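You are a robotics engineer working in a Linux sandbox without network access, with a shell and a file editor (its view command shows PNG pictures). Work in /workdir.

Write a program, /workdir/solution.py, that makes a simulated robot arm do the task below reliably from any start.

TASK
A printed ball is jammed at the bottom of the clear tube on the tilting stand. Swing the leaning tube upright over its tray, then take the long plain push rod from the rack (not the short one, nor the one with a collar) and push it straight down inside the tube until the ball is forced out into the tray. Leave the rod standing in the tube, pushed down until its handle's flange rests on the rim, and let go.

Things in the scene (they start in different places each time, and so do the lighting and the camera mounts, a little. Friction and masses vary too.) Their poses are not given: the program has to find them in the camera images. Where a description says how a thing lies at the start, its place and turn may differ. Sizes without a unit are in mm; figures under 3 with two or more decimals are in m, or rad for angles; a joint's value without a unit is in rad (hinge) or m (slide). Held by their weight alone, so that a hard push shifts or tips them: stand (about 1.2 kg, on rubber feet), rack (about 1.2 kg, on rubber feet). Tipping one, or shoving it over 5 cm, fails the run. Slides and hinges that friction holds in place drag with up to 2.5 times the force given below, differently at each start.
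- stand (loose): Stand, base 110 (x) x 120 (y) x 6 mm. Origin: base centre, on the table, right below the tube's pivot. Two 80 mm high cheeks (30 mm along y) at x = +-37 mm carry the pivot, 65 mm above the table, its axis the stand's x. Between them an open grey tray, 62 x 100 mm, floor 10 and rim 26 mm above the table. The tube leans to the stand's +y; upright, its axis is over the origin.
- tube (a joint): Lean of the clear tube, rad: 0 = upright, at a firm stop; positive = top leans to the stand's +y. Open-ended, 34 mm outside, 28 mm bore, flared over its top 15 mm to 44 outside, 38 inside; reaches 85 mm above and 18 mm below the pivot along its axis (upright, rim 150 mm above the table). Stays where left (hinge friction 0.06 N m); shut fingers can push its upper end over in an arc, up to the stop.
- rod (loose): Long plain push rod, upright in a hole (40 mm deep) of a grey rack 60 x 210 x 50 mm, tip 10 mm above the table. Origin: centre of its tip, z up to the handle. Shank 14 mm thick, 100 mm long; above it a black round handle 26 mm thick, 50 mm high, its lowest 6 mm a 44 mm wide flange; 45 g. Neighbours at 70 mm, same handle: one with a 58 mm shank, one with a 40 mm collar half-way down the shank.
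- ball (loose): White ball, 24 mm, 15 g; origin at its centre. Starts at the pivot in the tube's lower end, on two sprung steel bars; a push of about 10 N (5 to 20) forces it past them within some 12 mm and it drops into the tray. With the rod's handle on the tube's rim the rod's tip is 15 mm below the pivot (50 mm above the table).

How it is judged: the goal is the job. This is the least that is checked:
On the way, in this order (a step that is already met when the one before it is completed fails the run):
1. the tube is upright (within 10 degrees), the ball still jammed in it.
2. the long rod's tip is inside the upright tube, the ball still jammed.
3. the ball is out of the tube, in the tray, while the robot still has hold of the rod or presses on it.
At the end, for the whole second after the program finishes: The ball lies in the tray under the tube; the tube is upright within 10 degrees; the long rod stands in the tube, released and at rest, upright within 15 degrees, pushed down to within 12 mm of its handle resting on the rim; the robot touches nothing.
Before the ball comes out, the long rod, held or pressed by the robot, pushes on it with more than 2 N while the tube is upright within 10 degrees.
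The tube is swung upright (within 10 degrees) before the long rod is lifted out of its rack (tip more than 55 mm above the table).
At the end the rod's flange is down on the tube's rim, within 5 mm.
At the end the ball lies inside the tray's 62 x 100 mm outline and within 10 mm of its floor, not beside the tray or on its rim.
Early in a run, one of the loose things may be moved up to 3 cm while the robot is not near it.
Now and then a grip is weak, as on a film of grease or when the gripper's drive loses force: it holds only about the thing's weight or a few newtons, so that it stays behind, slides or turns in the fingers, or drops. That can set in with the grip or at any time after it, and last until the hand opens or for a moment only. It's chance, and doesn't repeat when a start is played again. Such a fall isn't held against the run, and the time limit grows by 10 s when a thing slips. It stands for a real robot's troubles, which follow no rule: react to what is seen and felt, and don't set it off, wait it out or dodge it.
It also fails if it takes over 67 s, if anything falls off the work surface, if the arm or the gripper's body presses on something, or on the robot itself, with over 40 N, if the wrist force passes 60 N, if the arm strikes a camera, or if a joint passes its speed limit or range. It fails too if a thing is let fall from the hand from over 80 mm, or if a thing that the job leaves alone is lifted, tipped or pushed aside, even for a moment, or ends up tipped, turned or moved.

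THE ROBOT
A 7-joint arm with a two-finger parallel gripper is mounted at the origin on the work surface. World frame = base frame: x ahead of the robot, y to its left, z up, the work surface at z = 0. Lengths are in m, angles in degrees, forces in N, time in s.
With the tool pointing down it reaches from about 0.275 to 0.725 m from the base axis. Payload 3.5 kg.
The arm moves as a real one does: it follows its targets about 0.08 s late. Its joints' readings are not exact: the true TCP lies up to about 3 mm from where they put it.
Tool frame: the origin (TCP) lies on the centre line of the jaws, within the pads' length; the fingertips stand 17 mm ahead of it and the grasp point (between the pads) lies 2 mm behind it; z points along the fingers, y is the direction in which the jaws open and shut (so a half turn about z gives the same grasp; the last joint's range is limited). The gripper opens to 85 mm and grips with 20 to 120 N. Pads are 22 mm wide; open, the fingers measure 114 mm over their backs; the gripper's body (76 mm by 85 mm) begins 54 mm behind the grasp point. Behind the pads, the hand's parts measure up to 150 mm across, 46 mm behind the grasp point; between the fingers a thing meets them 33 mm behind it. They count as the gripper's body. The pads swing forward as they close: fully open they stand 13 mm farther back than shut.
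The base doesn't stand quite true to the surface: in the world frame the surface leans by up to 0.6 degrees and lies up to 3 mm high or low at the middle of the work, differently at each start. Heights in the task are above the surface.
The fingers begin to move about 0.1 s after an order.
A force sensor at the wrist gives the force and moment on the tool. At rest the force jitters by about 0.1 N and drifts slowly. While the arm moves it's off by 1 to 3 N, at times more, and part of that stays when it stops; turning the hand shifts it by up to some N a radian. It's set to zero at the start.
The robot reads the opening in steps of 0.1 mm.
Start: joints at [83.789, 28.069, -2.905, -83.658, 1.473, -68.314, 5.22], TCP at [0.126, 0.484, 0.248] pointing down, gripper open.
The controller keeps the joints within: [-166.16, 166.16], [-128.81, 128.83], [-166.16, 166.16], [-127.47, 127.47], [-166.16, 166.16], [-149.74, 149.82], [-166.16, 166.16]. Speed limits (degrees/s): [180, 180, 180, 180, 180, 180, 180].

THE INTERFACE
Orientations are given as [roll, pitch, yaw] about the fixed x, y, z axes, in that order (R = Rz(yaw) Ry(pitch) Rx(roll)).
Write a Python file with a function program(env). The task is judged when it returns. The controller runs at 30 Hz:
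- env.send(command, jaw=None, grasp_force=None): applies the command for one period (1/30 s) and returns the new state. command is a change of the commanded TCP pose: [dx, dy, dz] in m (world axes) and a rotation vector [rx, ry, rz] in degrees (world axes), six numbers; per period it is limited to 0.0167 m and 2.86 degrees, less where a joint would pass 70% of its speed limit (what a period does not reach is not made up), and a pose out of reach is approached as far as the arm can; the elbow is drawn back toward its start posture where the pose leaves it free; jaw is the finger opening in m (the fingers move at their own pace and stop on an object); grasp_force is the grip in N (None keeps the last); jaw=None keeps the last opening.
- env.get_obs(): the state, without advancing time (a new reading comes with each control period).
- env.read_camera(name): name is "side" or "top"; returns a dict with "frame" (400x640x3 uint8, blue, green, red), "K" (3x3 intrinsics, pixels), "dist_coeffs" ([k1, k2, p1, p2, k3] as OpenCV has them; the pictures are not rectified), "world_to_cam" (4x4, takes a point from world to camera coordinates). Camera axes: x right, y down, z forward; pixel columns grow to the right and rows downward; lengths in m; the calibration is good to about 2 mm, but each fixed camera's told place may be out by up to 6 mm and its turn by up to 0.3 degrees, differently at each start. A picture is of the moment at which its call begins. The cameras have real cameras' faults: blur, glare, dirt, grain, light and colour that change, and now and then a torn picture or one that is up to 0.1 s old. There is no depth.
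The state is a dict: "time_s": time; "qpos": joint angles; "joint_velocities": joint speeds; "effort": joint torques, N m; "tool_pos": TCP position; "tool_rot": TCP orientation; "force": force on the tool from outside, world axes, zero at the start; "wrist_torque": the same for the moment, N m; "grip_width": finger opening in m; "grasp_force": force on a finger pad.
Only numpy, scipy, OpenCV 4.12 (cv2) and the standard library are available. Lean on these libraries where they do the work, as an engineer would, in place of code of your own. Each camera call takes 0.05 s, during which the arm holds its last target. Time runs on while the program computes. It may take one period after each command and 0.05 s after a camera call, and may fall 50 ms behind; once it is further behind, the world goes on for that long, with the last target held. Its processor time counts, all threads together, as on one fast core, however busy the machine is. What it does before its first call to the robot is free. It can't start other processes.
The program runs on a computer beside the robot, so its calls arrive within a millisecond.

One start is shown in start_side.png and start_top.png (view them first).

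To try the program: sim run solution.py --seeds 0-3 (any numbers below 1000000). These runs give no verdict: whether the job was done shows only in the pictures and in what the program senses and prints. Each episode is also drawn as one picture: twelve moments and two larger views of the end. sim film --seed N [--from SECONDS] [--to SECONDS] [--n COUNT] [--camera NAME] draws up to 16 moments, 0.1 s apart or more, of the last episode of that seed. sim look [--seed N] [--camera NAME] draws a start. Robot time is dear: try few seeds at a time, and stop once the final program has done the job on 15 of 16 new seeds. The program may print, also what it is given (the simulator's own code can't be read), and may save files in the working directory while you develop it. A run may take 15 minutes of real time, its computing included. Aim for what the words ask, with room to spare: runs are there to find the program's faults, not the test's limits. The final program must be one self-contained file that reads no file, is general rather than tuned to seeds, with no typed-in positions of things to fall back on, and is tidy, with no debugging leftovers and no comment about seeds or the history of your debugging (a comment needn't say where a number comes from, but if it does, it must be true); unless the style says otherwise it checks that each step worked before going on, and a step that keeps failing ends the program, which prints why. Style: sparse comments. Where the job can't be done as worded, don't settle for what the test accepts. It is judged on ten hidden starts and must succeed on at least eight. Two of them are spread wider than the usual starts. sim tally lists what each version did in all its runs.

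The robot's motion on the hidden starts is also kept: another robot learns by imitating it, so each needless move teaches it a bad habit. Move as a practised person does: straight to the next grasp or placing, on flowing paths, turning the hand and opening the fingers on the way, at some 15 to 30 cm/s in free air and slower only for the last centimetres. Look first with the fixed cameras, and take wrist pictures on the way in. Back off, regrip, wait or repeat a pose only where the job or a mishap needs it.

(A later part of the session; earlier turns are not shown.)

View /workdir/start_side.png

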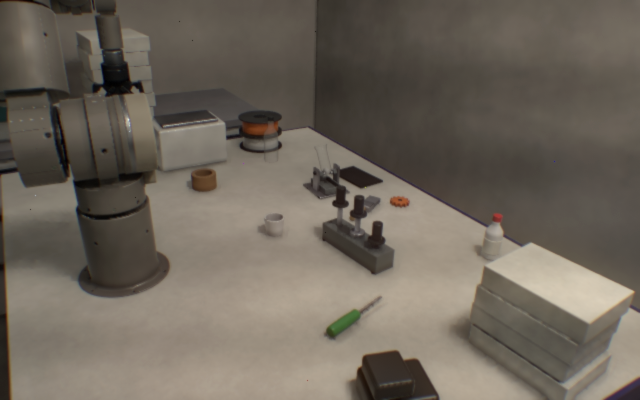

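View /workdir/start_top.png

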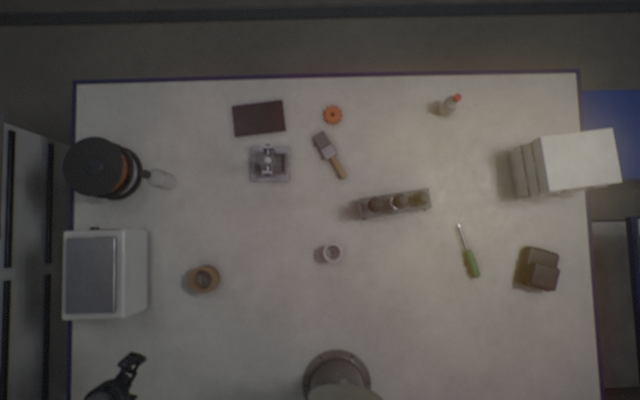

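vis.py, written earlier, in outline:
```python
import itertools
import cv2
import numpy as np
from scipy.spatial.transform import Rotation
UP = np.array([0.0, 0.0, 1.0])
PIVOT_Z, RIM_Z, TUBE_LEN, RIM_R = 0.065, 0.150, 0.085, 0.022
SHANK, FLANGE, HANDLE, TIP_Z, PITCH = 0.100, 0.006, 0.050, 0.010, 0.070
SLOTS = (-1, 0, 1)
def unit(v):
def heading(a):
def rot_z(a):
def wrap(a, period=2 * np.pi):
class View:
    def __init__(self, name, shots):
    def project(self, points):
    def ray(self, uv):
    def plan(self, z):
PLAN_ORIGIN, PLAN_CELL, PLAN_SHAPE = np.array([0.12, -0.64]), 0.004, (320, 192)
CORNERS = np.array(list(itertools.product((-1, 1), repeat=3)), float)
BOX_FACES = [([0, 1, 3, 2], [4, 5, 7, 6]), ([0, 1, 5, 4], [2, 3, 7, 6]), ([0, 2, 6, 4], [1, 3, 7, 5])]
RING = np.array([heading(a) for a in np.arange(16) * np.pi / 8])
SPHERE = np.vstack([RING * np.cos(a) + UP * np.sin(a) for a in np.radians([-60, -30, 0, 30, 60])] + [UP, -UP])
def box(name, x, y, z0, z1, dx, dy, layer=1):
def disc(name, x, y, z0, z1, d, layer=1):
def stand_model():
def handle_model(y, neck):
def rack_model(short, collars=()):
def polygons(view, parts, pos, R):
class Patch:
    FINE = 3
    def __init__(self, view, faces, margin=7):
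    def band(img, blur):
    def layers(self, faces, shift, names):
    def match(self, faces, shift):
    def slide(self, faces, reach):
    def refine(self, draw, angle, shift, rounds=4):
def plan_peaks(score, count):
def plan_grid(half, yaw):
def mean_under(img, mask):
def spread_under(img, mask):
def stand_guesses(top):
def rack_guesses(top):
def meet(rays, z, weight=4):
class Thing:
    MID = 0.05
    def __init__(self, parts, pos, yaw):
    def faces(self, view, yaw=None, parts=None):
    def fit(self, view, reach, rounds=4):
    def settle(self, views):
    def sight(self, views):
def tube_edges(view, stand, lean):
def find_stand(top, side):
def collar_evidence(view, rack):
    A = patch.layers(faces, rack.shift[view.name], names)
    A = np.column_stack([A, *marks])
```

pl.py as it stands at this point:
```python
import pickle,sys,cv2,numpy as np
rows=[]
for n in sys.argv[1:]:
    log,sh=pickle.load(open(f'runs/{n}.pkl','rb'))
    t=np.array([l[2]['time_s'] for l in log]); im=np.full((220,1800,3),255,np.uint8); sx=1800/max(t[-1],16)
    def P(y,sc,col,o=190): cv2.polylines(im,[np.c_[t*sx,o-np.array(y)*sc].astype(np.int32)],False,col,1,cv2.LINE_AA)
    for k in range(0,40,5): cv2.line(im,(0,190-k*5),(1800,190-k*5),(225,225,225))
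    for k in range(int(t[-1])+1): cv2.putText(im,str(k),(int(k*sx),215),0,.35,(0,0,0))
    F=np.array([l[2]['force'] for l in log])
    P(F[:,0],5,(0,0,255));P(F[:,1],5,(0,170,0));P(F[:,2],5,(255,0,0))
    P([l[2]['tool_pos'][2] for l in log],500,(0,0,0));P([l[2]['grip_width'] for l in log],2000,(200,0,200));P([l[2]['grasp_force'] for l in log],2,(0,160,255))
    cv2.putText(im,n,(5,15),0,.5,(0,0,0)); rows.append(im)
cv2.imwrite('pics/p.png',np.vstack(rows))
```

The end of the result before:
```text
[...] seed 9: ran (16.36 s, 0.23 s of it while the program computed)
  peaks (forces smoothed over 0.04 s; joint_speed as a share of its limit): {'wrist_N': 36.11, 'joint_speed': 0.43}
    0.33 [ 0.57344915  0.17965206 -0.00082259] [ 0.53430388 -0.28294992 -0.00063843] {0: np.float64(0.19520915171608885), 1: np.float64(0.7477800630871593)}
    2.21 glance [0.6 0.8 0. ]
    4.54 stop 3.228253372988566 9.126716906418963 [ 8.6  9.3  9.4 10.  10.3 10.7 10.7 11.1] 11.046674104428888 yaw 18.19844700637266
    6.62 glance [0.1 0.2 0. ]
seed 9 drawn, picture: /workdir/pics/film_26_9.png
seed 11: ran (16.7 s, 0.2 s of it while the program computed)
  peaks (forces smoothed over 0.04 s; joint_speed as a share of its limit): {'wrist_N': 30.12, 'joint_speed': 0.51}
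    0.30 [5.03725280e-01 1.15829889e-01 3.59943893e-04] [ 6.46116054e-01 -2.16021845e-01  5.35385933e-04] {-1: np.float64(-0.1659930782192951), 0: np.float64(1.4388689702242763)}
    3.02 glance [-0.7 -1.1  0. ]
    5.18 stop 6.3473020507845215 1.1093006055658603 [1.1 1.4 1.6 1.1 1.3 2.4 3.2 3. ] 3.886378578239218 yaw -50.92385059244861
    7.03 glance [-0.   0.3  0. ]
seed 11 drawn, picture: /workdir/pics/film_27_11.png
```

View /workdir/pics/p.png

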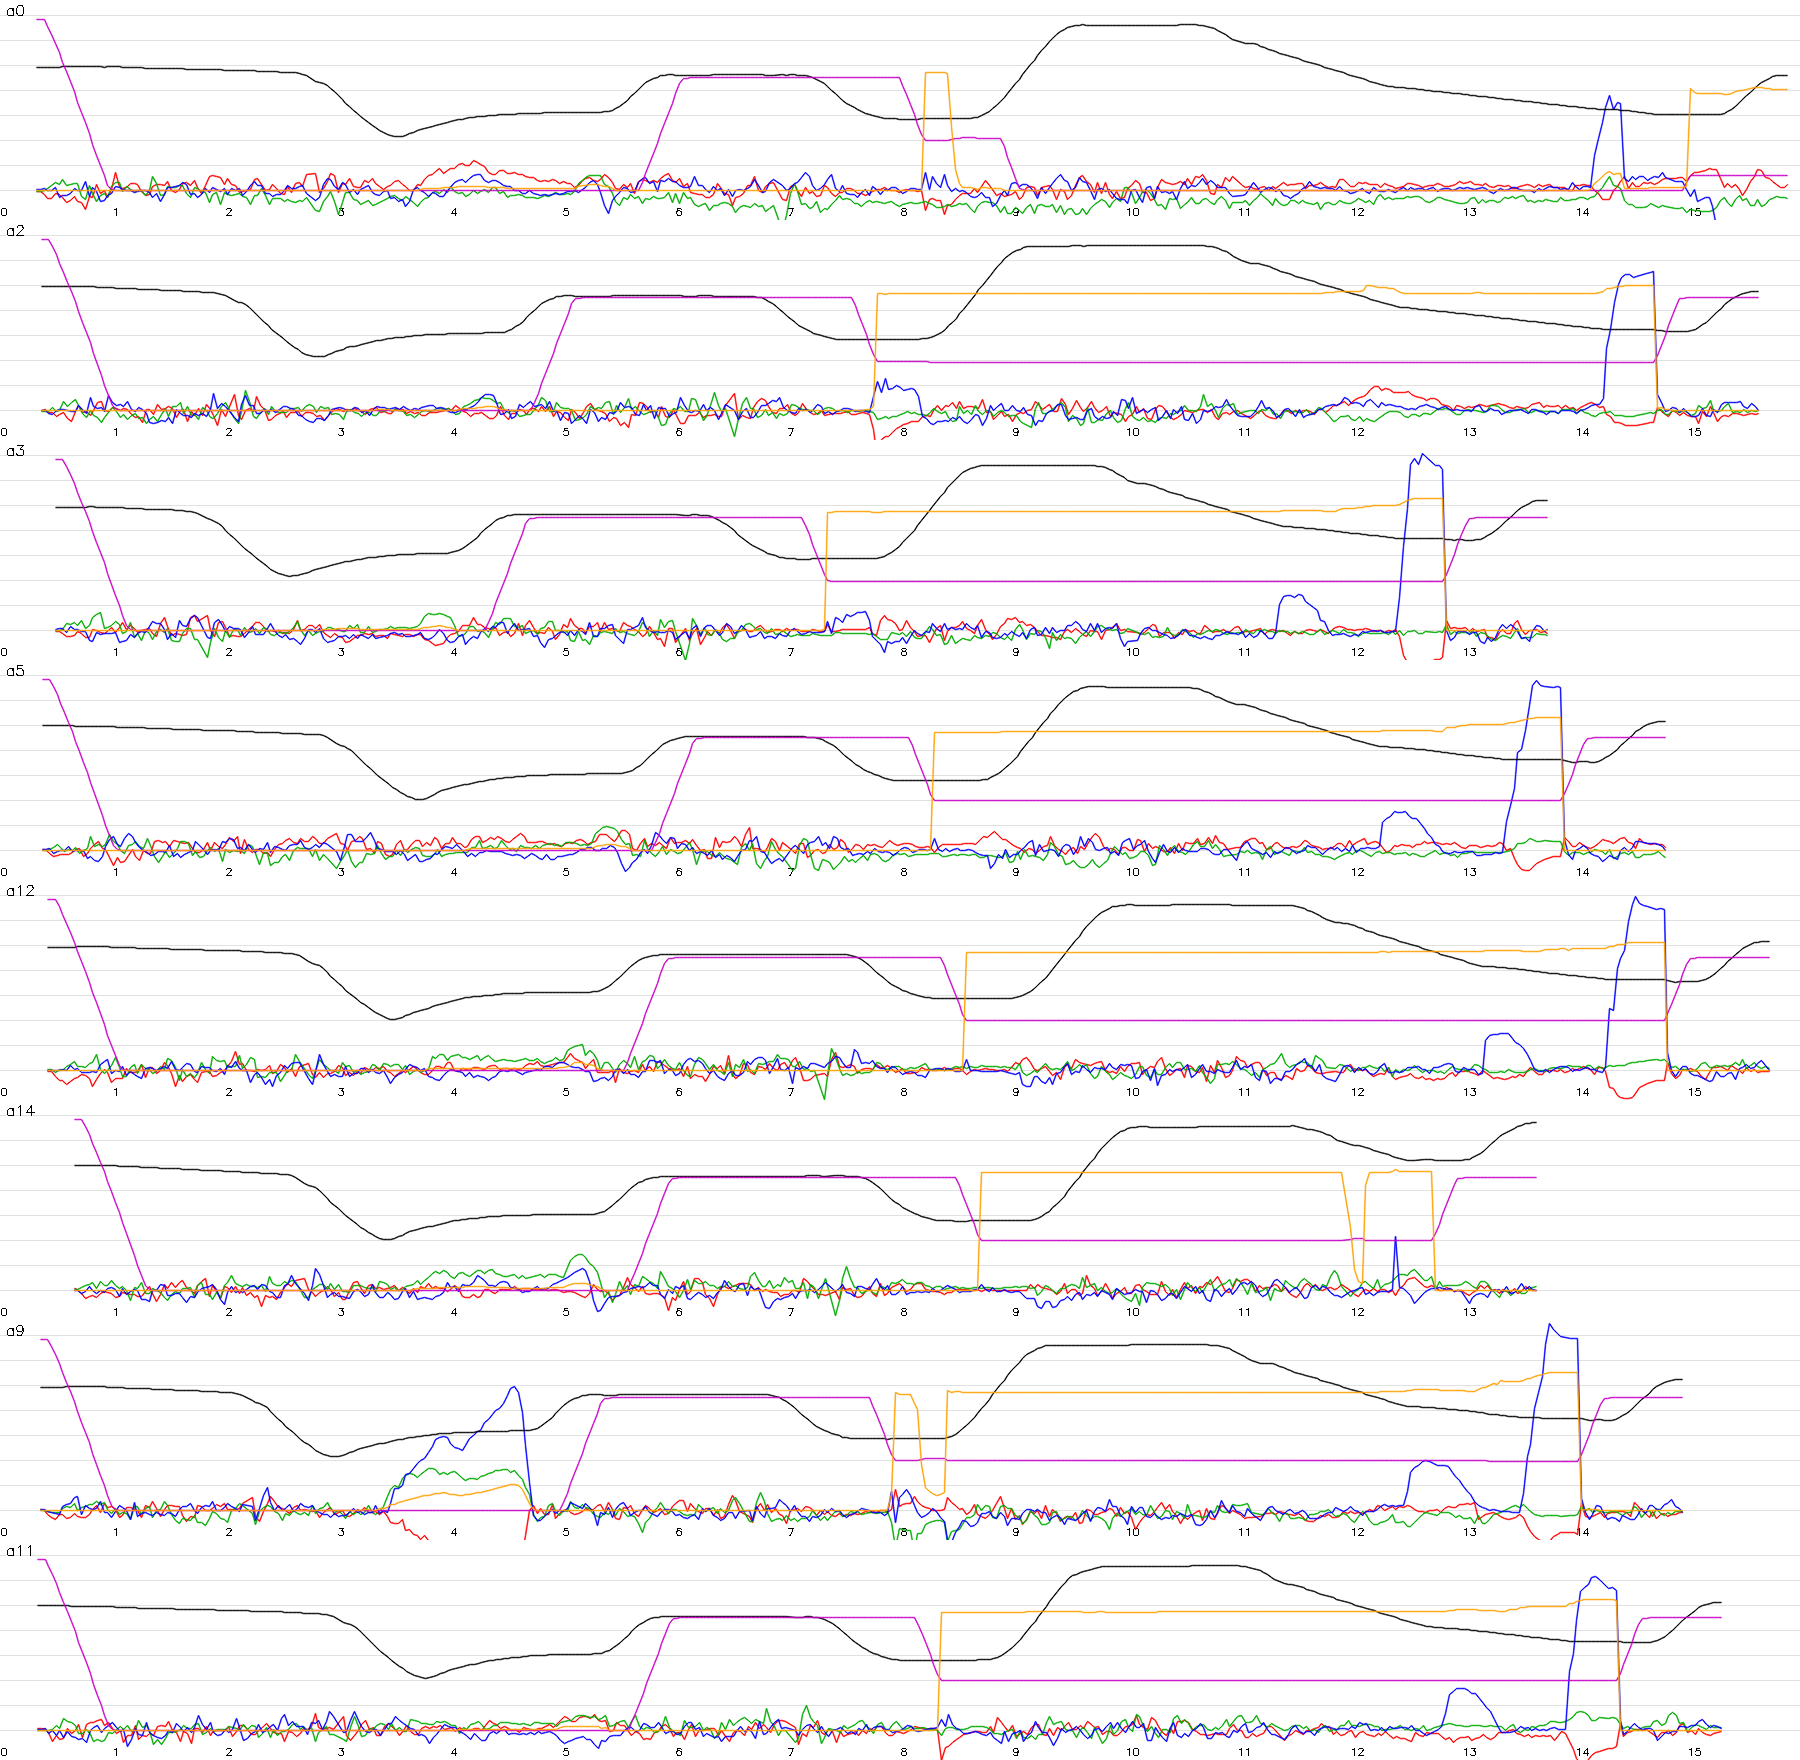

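```bash
cd /workdir; cat > zs.py <<'E'
import pickle,sys,cv2,numpy as np
from vis import *
rows=[]
for n in sys.argv[1:]:
    log,sh=pickle.load(open(f'runs/{n}.pkl','rb'))
    V=[View(a,[r]) for a,o,r in sh[:2]]; S=find_stand(*V); o=[]
    for a,ob,r in [x for x in sh if x[0]=='side'][-6:]:
        v=View(a,[r]); u=v.project(S.pos+.15*UP); c=cv2.getRectSubPix(r['frame'],(80,130),tuple(u.round())).astype(np.float32)
        c=cv2.resize(np.clip((c/np.percentile(c,95))**.8*235,0,255).astype(np.uint8),(320,520),interpolation=cv2.INTER_CUBIC)
        cv2.putText(c,'%s %.1f'%(n,ob['time_s']),(5,15),0,.5,(0,255,255)); o.append(c)
    rows.append(np.hstack(o+[o[0]*0]*(6-len(o))))
cv2.imwrite('pics/z.png',np.vstack(rows))
E
python3 zs.py a2 a9 a14; sim film --seed 9 --from 2.8 --to 5 --n 12 --camera side; python3 - <<'E'
import pickle
from vis import *
for n in('a9','a2','a0'):
    log,sh=pickle.load(open(f'runs/{n}.pkl','rb')); S=find_stand(*[View(a,[r]) for a,o,r in sh[:2]]); R=rot_z(-S.yaw); print(n)
    for c,j,o in log[::2]:
        if 2.7<o['time_s']<(5.4 if n=='a0' else 4.7): print(o['time_s'],(R@(o['tool_pos']-S.pos)*1e3).round(),(R@o['force']).round(1),(R@o['wrist_torque']).round(2),round(o['grasp_force'],1))
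E
grep -E ' (ins|close) ' runs/a2.txt | awk 'NR<15||NR%3==0'; grep -E ' ins ' runs/a14.txt
```

View /workdir/pics/z.png

```text
picture: /workdir/pics/part_0_9.png
a9
2.7417 [  1. 102. 131.] [-0.5 -1.   0.5] [-0.   -0.01  0.02] 0.0
2.8083 [  1. 101. 120.] [-0.3 -0.7 -0.1] [ 0.01 -0.01  0.03] 0.0
2.875 [  1.  99. 112.] [-0.3  0.6 -0.9] [ 0.01 -0.    0.01] 0.0
2.9417 [  0.  96. 108.] [ 0.6  0.2 -1.5] [0.   0.01 0.01] 0.0
3.0083 [  0.  92. 109.] [-0.4  0.1 -1.3] [ 0.03 -0.01  0.01] 0.0
3.075 [  1.  86. 112.] [-1.6 -1.3 -1.1] [-0.01 -0.01  0.02] 0.0
3.1417 [  2.  81. 118.] [-1.  -0.7  0.3] [-0.06 -0.02  0.01] 0.0
3.2083 [  2.  77. 124.] [-0.6 -0.7 -0.3] [-0.04 -0.01  0.  ] 0.0
3.275 [  2.  74. 128.] [-0.2  1.  -0.6] [ 0.06 -0.01  0.01] 0.1
3.3417 [  1.  71. 131.] [-0.5 -0.7  0.8] [0.02 0.01 0.  ] 0.0
3.4083 [  1.  67. 135.] [-0.   0.8 -0. ] [ 0.36 -0.13  0.02] 0.9
3.475 [  1.  64. 138.] [-1.2  4.6  1.2] [ 1.08 -0.1   0.01] 2.7
3.5417 [  1.  61. 141.] [-1.1  5.1  4.2] [ 1.31 -0.09  0.02] 3.6
3.6083 [  1.  57. 144.] [-1.7  7.9  7.1] [1.62 0.11 0.  ] 4.9
3.675 [  1.  54. 146.] [-2.5  8.2  8.4] [1.81 0.23 0.01] 5.8
3.7417 [  1.  52. 148.] [-3.3  8.6  9.9] [1.97 0.38 0.01] 6.7
3.8083 [  2.  49. 150.] [-3.2  9.8 11.5] [2.09 0.5  0.01] 7.5
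3.875 [  2.  46. 152.] [-3.4  9.6 14. ] [2.13 0.63 0.  ] 8.1
3.9417 [  2.  44. 154.] [-4.1  9.2 14.7] [ 2.05  0.87 -0.01] 8.6
4.0083 [  2.  42. 155.] [-4.4  9.3 13.4] [ 1.87  0.91 -0.03] 7.9
4.075 [  2.  41. 155.] [-4.6  9.  12.4] [ 1.74  0.99 -0.02] 7.4
4.1417 [  2.  40. 156.] [-5.6  8.1 13. ] [ 1.7   1.14 -0.02] 7.6
4.2083 [  2.  38. 157.] [-6.3  8.7 14.9] [ 1.76  1.19 -0.02] 8.2
4.275 [  2.  37. 157.] [-6.6  9.3 15.9] [ 1.86  1.26 -0.04] 8.9
4.3417 [  2.  36. 158.] [-6.9 10.  18.1] [ 1.96  1.36 -0.02] 9.8
4.4083 [  2.  35. 158.] [-7.7 10.7 19.9] [ 2.05  1.48 -0.02] 10.7
4.475 [  2.  33. 158.] [-7.8 11.1 21.4] [ 2.18  1.61 -0.04] 11.8
4.5417 [  2.  32. 159.] [-8.7 10.8 24.4] [ 2.27  1.76 -0.03] 12.8
4.6083 [  2.  32. 159.] [-8.4 10.1 23.6] [ 2.12  1.68 -0.03] 12.3
4.675 [  2.  32. 160.] [-3.5  5.9 12.9] [ 1.32  0.67 -0.01] 7.1
a2
2.75 [  0. 100. 108.] [-0.4  1.  -2.2] [0.03 0.   0.  ] 0.0
2.8167 [  0.  96. 106.] [-1.3 -0.5 -1.7] [ 0.02 -0.02 -0.01] 0.0
2.8833 [ -0.  91. 108.] [-2.1  0.3 -2. ] [-0.    0.04 -0.02] 0.0
2.95 [  2.  87. 113.] [-0.5 -0.8  0.1] [-0.  0. -0.] 0.0
3.0167 [  3.  83. 119.] [ 0.2 -1.   0.4] [-0.02 -0.02  0.01] 0.0
3.0833 [  3.  79. 124.] [ 0.  -0.4 -0.2] [-0.02  0.01  0.  ] 0.0
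3.15 [  2.  76. 128.] [ 0.3 -0.5  0.6] [-0.01  0.   -0.  ] 0.0
3.2167 [  2.  72. 131.] [-0.3 -1.4 -0.5] [0.02 0.01 0.01] 0.0
3.2833 [  2.  68. 135.] [ 0.  -0.5 -1. ] [ 0.01  0.   -0.01] 0.0
3.35 [  2.  64. 138.] [ 0.6 -1.1  0.6] [-0.01  0.01 -0.  ] 0.0
3.4167 [  2.  60. 141.] [-0.2 -0.4  0.4] [-0.02 -0.   -0.  ] 0.0
3.4833 [  2.  57. 143.] [-0.7 -0.3  0.3] [-0.02  0.01 -0.01] 0.0
3.55 [  2.  53. 145.] [ 0.1 -0.   0.1] [-0.01 -0.   -0.03] 0.0
3.6167 [  2.  50. 147.] [-0.7 -1.2  0.2] [-0.01  0.   -0.  ] 0.0
3.6833 [  1.  48. 148.] [-0.6 -1.4  0.4] [ 0.01  0.01 -0.01] 0.0
3.75 [  1.  45. 150.] [-1.  -0.3  0.6] [-0.02  0.01 -0.02] 0.0
3.8167 [  2.  43. 151.] [-0.4 -0.2  0.9] [-0.04 -0.02 -0.01] 0.0
3.8833 [  2.  42. 151.] [-0.6  0.2  0.3] [-0.01  0.02 -0.01] 0.0
3.95 [  1.  41. 152.] [-0.   0.1  0.3] [-0. -0. -0.] 0.0
4.0167 [  1.  39. 152.] [-0.  -0.2 -0.6] [0.   0.01 0.  ] 0.0
4.0833 [  1.  38. 153.] [ 0.2 -0.7 -0. ] [0.03 0.01 0.01] 0.1
4.15 [  1.  37. 153.] [-0.6  0.9  0.1] [ 0.28 -0.05  0.  ] 0.6
4.2167 [  1.  36. 154.] [-0.8  1.8  0.9] [0.37 0.07 0.02] 0.9
4.2833 [  1.  35. 154.] [-0.6  2.5  2.4] [0.46 0.18 0.  ] 1.5
4.35 [  1.  34. 154.] [-1.7  2.3  3.1] [0.49 0.33 0.  ] 1.8
4.4167 [  1.  34. 154.] [-1.2  1.3  1.4] [ 0.29  0.29 -0.02] 1.1
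4.4833 [  0.  34. 156.] [-1.1 -0.1 -0.7] [-0.02  0.01 -0.01] 0.0
4.55 [ -0.  35. 161.] [-0.7 -0.1 -1.7] [-0.01  0.02 -0.01] 0.0
4.6167 [  1.  38. 172.] [ 0.1 -1.3  1. ] [ 0.03 -0.01  0.01] 0.0
4.6833 [  1.  40. 185.] [-0.8 -0.9  1.1] [ 0.01 -0.02 -0.01] 0.0
a0
2.725 [-24. 105. 229.] [ 3.4  0.  -0.8] [-0.07 -0.15 -0.03] 0.0
2.8417 [-11. 100. 215.] [ 1.5 -4.  -1.6] [-0.27 -0.03 -0.03] 0.0
2.9083 [ -5. 104. 210.] [ 2.1 -0.5  2.4] [ 0.03 -0.02 -0.03] 0.0
2.975 [  0. 104. 197.] [ 3.7 -0.8  0.8] [-0.01 -0.14 -0.02] 0.0
3.0417 [  2. 103. 182.] [ 2.3 -1.6  1.5] [-0.06 -0.08 -0.01] 0.0
3.1083 [  1. 103. 167.] [ 2.3  0.6 -0.5] [-0.05 -0.05 -0.03] 0.0
3.175 [  0. 104. 154.] [ 1.4 -1.6 -1. ] [-0.04 -0.05 -0.01] 0.0
3.2417 [  0. 103. 142.] [ 2.8 -1.5  0.5] [-0.03 -0.06 -0.01] 0.0
3.3083 [  0. 103. 130.] [ 3.5 -1.8 -0.5] [-0.04 -0.05 -0.02] 0.0
3.375 [  0. 101. 120.] [ 1.6 -2.  -1. ] [-0.02 -0.06 -0.02] 0.0
3.4417 [ -0.  99. 112.] [ 1.5 -1.2 -0.1] [-0.03 -0.05 -0.02] 0.0
3.5083 [ -1.  96. 108.] [ 2.  -0.3 -1.5] [-0.03 -0.04 -0.02] 0.0
3.575 [ -1.  91. 108.] [ 1.9 -1.3 -1.8] [-0.03 -0.03 -0.03] 0.0
3.6417 [  0.  86. 113.] [ 0.8 -1.8 -2.3] [-0.05 -0.03 -0.01] 0.0
3.7083 [  2.  82. 119.] [ 2.4 -2.5  0.4] [-0.07 -0.08 -0.03] 0.0
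3.775 [  3.  79. 124.] [ 2.6 -0.6 -0.4] [ 0.22 -0.08 -0.03] 0.7
3.8417 [  2.  76. 128.] [ 3.1  0.9 -0.6] [ 0.29 -0.27 -0.01] 0.8
3.9083 [  2.  73. 132.] [ 4.   1.3 -1.2] [ 0.35 -0.42  0.01] 0.9
3.975 [  2.  69. 136.] [ 3.7  1.2 -0.1] [ 0.48 -0.48  0.  ] 1.3
4.0417 [  2.  65. 139.] [4.  1.7 1.5] [ 0.55 -0.52  0.02] 1.5
4.1083 [  2.  61. 142.] [4.9 1.8 2. ] [ 0.56 -0.54  0.01] 1.6
4.175 [  2.  57. 145.] [4.8 1.4 2.3] [ 0.59 -0.62  0.02] 1.7
4.2417 [  2.  53. 147.] [5.2 1.7 3.1] [ 0.58 -0.6   0.01] 1.7
4.3083 [  1.  50. 148.] [4.2 2.1 1.9] [ 0.56 -0.53  0.  ] 1.6
4.375 [  1.  47. 150.] [2.6 1.9 2. ] [ 0.49 -0.44  0.03] 1.4
4.4417 [  1.  44. 151.] [3.9 1.1 1.5] [ 0.42 -0.46  0.01] 1.2
4.5083 [  1.  41. 152.] [3.6 0.1 0.8] [ 0.26 -0.36 -0.01] 0.9
4.575 [  1.  40. 153.] [ 3.6  0.5 -0. ] [ 0.28 -0.4   0.01] 0.8
4.6417 [  0.  39. 153.] [ 3.2  0.4 -0.6] [ 0.24 -0.31  0.01] 0.7
4.7083 [  0.  38. 154.] [ 2.8 -0.3 -0.2] [ 0.22 -0.29  0.01] 0.6
4.775 [  0.  37. 154.] [ 2.4 -0.7 -0.9] [ 0.19 -0.19  0.  ] 0.6
4.8417 [  0.  35. 155.] [ 2.2 -0.2 -1. ] [ 0.2  -0.15  0.  ] 0.6
4.9083 [  0.  34. 155.] [ 2.3  0.1 -0.9] [ 0.2  -0.08 -0.01] 0.6
4.975 [  0.  33. 155.] [ 1.7 -0.2 -0.9] [ 0.21 -0.02 -0.01] 0.6
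5.0417 [  1.  32. 156.] [ 1.5 -0.1 -0.3] [ 0.24  0.01 -0.03] 0.7
5.1083 [  1.  30. 156.] [ 0.5 -0.1 -0. ] [ 0.26  0.09 -0.01] 0.8
5.175 [  1.  30. 156.] [0.8 2.5 0. ] [ 0.87  0.15 -0.03] 2.3
5.2417 [  1.  29. 156.] [1.  3.6 1.5] [ 0.97  0.16 -0.03] 2.6
5.3083 [  1.  28. 156.] [0.3 3.4 1.1] [ 0.94  0.3  -0.04] 2.6
5.375 [  0.  29. 157.] [ 2.4  2.4 -3. ] [ 0.69 -0.22  0.01] 1.7
    7.67 close 0.04284 0.0 [0.3 0.1 0.1] [ 0.1 -0.   0.2]
    7.70 close 0.037842 0.0 [ 0.1  0.1 -0.1] [ 0.1 -0.1  0.4]
    7.73 close 0.032725000000000004 0.1 [-0.2 -0.1 -0.2] [ 0.2 -0.1  0.6]
    7.77 close 0.027727 1.8 [-3.1 -0.2  3. ] [-0.  -0.2  0.8]
    7.80 close 0.024276000000000002 58.2 [-9.1 -1.6  5.9] [-1.2 -0.8  1.1]
    7.83 close 0.024157 58.2 [-5.1 -1.5  3.8] [-1.3 -1.3  1.2]
    7.87 close 0.024038 58.0 [-4.6 -1.1  6.6] [-1.7 -1.5  1.2]
    7.90 close 0.024038 58.1 [-4.5 -1.4  4.3] [-1.9 -1.3  1.2]
    7.93 close 0.024038 58.1 [-3.6 -1.1  4.6] [-2.1 -1.2  1.2]
    7.97 close 0.024038 58.0 [-3.  -1.1  5.1] [-2.4 -1.2  1.2]
    8.00 close 0.024038 58.0 [-2.4 -0.8  4.6] [-2.7 -1.2  1.3]
    8.03 close 0.024038 58.0 [-2.1 -0.5  4.2] [-2.9 -1.2  1.3]
    8.07 close 0.024038 58.0 [-2.  -0.1  4.4] [-3.1 -1.2  1.3]
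    8.10 close 0.024038 58.0 [-1.5 -0.4  4.5] [-3.2 -1.1  1.3]
    11.12 ins 169.6 159.7 [ 0.1 -0.8 -1.5] [0.8 0.9] 0.023919000000000003 58
    11.22 ins 163.5 152.7 [ 0.3 -1.   0.5] [2.8 2.7] 0.023919000000000003 58
    11.32 ins 157.3 145.7 [-0.9  0.3  0.2] [2.2 2.6] 0.023919000000000003 58
    11.42 ins 148.6 138.7 [-0.1 -2.1 -1.3] [1.5 2.2] 0.023919000000000003 58
    11.52 ins 141.3 131.7 [ 0.1 -0.5 -0.6] [1.6 2.5] 0.023919000000000003 58
    11.62 ins 134.3 124.7 [ 0.7 -0.7 -1.7] [1.6 2.5] 0.023919000000000003 58
    11.72 ins 127.3 117.7 [-0.2 -0.8 -1. ] [1.6 2.6] 0.023919000000000003 58
    11.82 ins 120.3 110.7 [ 0.3 -0.8  0.6] [1.6 2.5] 0.023919000000000003 59
    11.92 ins 113.5 103.7 [ 1.6 -2.4  0.7] [2.1 2.2] 0.023919000000000003 59
    12.02 ins 106.6 96.7 [ 1.6 -1.3  2. ] [2.6 1.8] 0.023919000000000003 59
    12.12 ins 99.6 89.7 [ 3.1 -1.6  1.1] [3.  1.4] 0.023919000000000003 60
    12.22 ins 92.7 82.7 [ 4.8 -2.3  1.9] [3.8 1.1] 0.023919000000000003 62
    12.32 ins 85.6 77.3 [ 4.6 -1.6  1.4] [4.8 1.2] 0.023919000000000003 61
    12.42 ins 79.5 74.2 [ 4.2 -0.5  0.7] [5.7 0.4] 0.023919000000000003 60
    12.52 ins 76.0 71.7 [ 4.1 -1.6  0.2] [6.5 0. ] 0.023919000000000003 58
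    12.62 ins 73.6 69.2 [ 3.3 -1.1 -0.2] [ 7.3 -0.3] 0.023919000000000003 58
    12.72 ins 71.1 66.7 [ 2.7 -0.9  0.9] [ 8.1 -0.8] 0.023919000000000003 58
    12.82 ins 68.7 64.2 [ 2.6  0.1 -0. ] [ 8.8 -0.8] 0.023919000000000003 58
    12.92 ins 66.4 61.7 [ 1.5 -0.1 -0. ] [ 9.6 -0.7] 0.023919000000000003 58
    13.02 ins 64.2 59.2 [ 1.4 -1.1 -0.3] [10.  -0.3] 0.023919000000000003 58
    13.12 ins 61.7 56.7 [ 1.3 -0.5 -0.4] [ 9.9 -0.6] 0.023919000000000003 59
    13.22 ins 59.2 54.2 [ 1.7 -0.7 -0.6] [10.1 -0.6] 0.023919000000000003 58
    13.32 ins 56.6 51.7 [ 1.8  0.7 -0.3] [10.1 -0.7] 0.023919000000000003 58
    13.42 ins 54.1 49.2 [ 1.7 -0.8 -0.7] [10.1 -0.8] 0.023919000000000003 58
    13.52 ins 51.5 46.7 [ 1.4 -0.2 -0.3] [10.2 -0.9] 0.023919000000000003 58
    13.62 ins 49.0 44.2 [ 1.2 -0.7 -0.9] [10.2 -0.9] 0.023919000000000003 58
    13.72 ins 46.5 41.7 [ 2.1 -0.3 -0.5] [10.2 -0.9] 0.023919000000000003 58
    13.82 ins 44.0 39.2 [ 1.5 -0.6 -0.5] [10.4 -1. ] 0.023919000000000003 58
    13.92 ins 41.5 36.7 [ 1.  -0.1 -0.4] [10.4 -1. ] 0.023919000000000003 58
    14.02 ins 39.0 34.2 [ 1.2  0.1 -0.6] [10.4 -1. ] 0.023919000000000003 58
    14.12 ins 36.5 31.7 [ 1.7 -0.8 -0.2] [10.6 -1.2] 0.023919000000000003 58
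    14.22 ins 34.1 29.2 [ 1.9 -1.5  0.9] [10.8 -1.4] 0.023919000000000003 59
    14.32 ins 32.0 27.0 [-0.2 -0.7 12.1] [11.7 -1.3] 0.023919000000000003 61
    14.42 ins 31.6 26.3 [-1.7 -1.4 24.9] [12.6 -1.4] 0.023919000000000003 62
    12.01 ins 167.4 158.7 [ 0.6 -0.9 -1.2] [ -0.5 -15. ] 0.025228 31
    12.04 ins 161.8 156.4 [-0.7 -2.8 -0.1] [ -0.9 -13.4] 0.025704 10
    12.07 ins 161.0 154.1 [-1.3 -1.7  0.3] [ -1.1 -11.1] 0.025823000000000002 4
    12.11 ins 160.0 151.7 [-1.8 -1.3  0.7] [-0.9 -9.1] 0.025823000000000002 3
    12.14 ins 158.5 149.4 [-0.9 -0.1  0.8] [-0.8 -8.6] 0.024752 52
    12.18 ins 156.2 147.1 [-0.5  0.3 -0.6] [-0.8 -9.2] 0.024633000000000002 59
    12.21 ins 153.6 144.7 [-0.8 -0.6 -0.3] [ -0.9 -10. ] 0.024633000000000002 59
    12.24 ins 151.0 142.4 [-0.2 -1.2 -0.8] [ -1.  -10.5] 0.024633000000000002 59
    12.28 ins 148.5 140.1 [-0.9  0.6 -0.3] [ -1.1 -10.8] 0.024633000000000002 59
    12.31 ins 146.0 137.7 [-0.4 -1.2  0. ] [ -1.1 -10.9] 0.024633000000000002 59
    12.34 ins 143.5 135.4 [-0.5 -0.4  0. ] [ -1.  -11.1] 0.024633000000000002 59
    12.38 ins 141.0 133.1 [-1.  -0.1  0.1] [ -0.8 -11.5] 0.024633000000000002 59
    12.41 ins 138.6 130.7 [-0.6  0.2  0.4] [ -0.4 -11.8] 0.024633000000000002 60
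    12.44 ins 136.4 129.2 [-1.7  0.9 10.9] [ -0.2 -11.8] 0.024633000000000002 59
```

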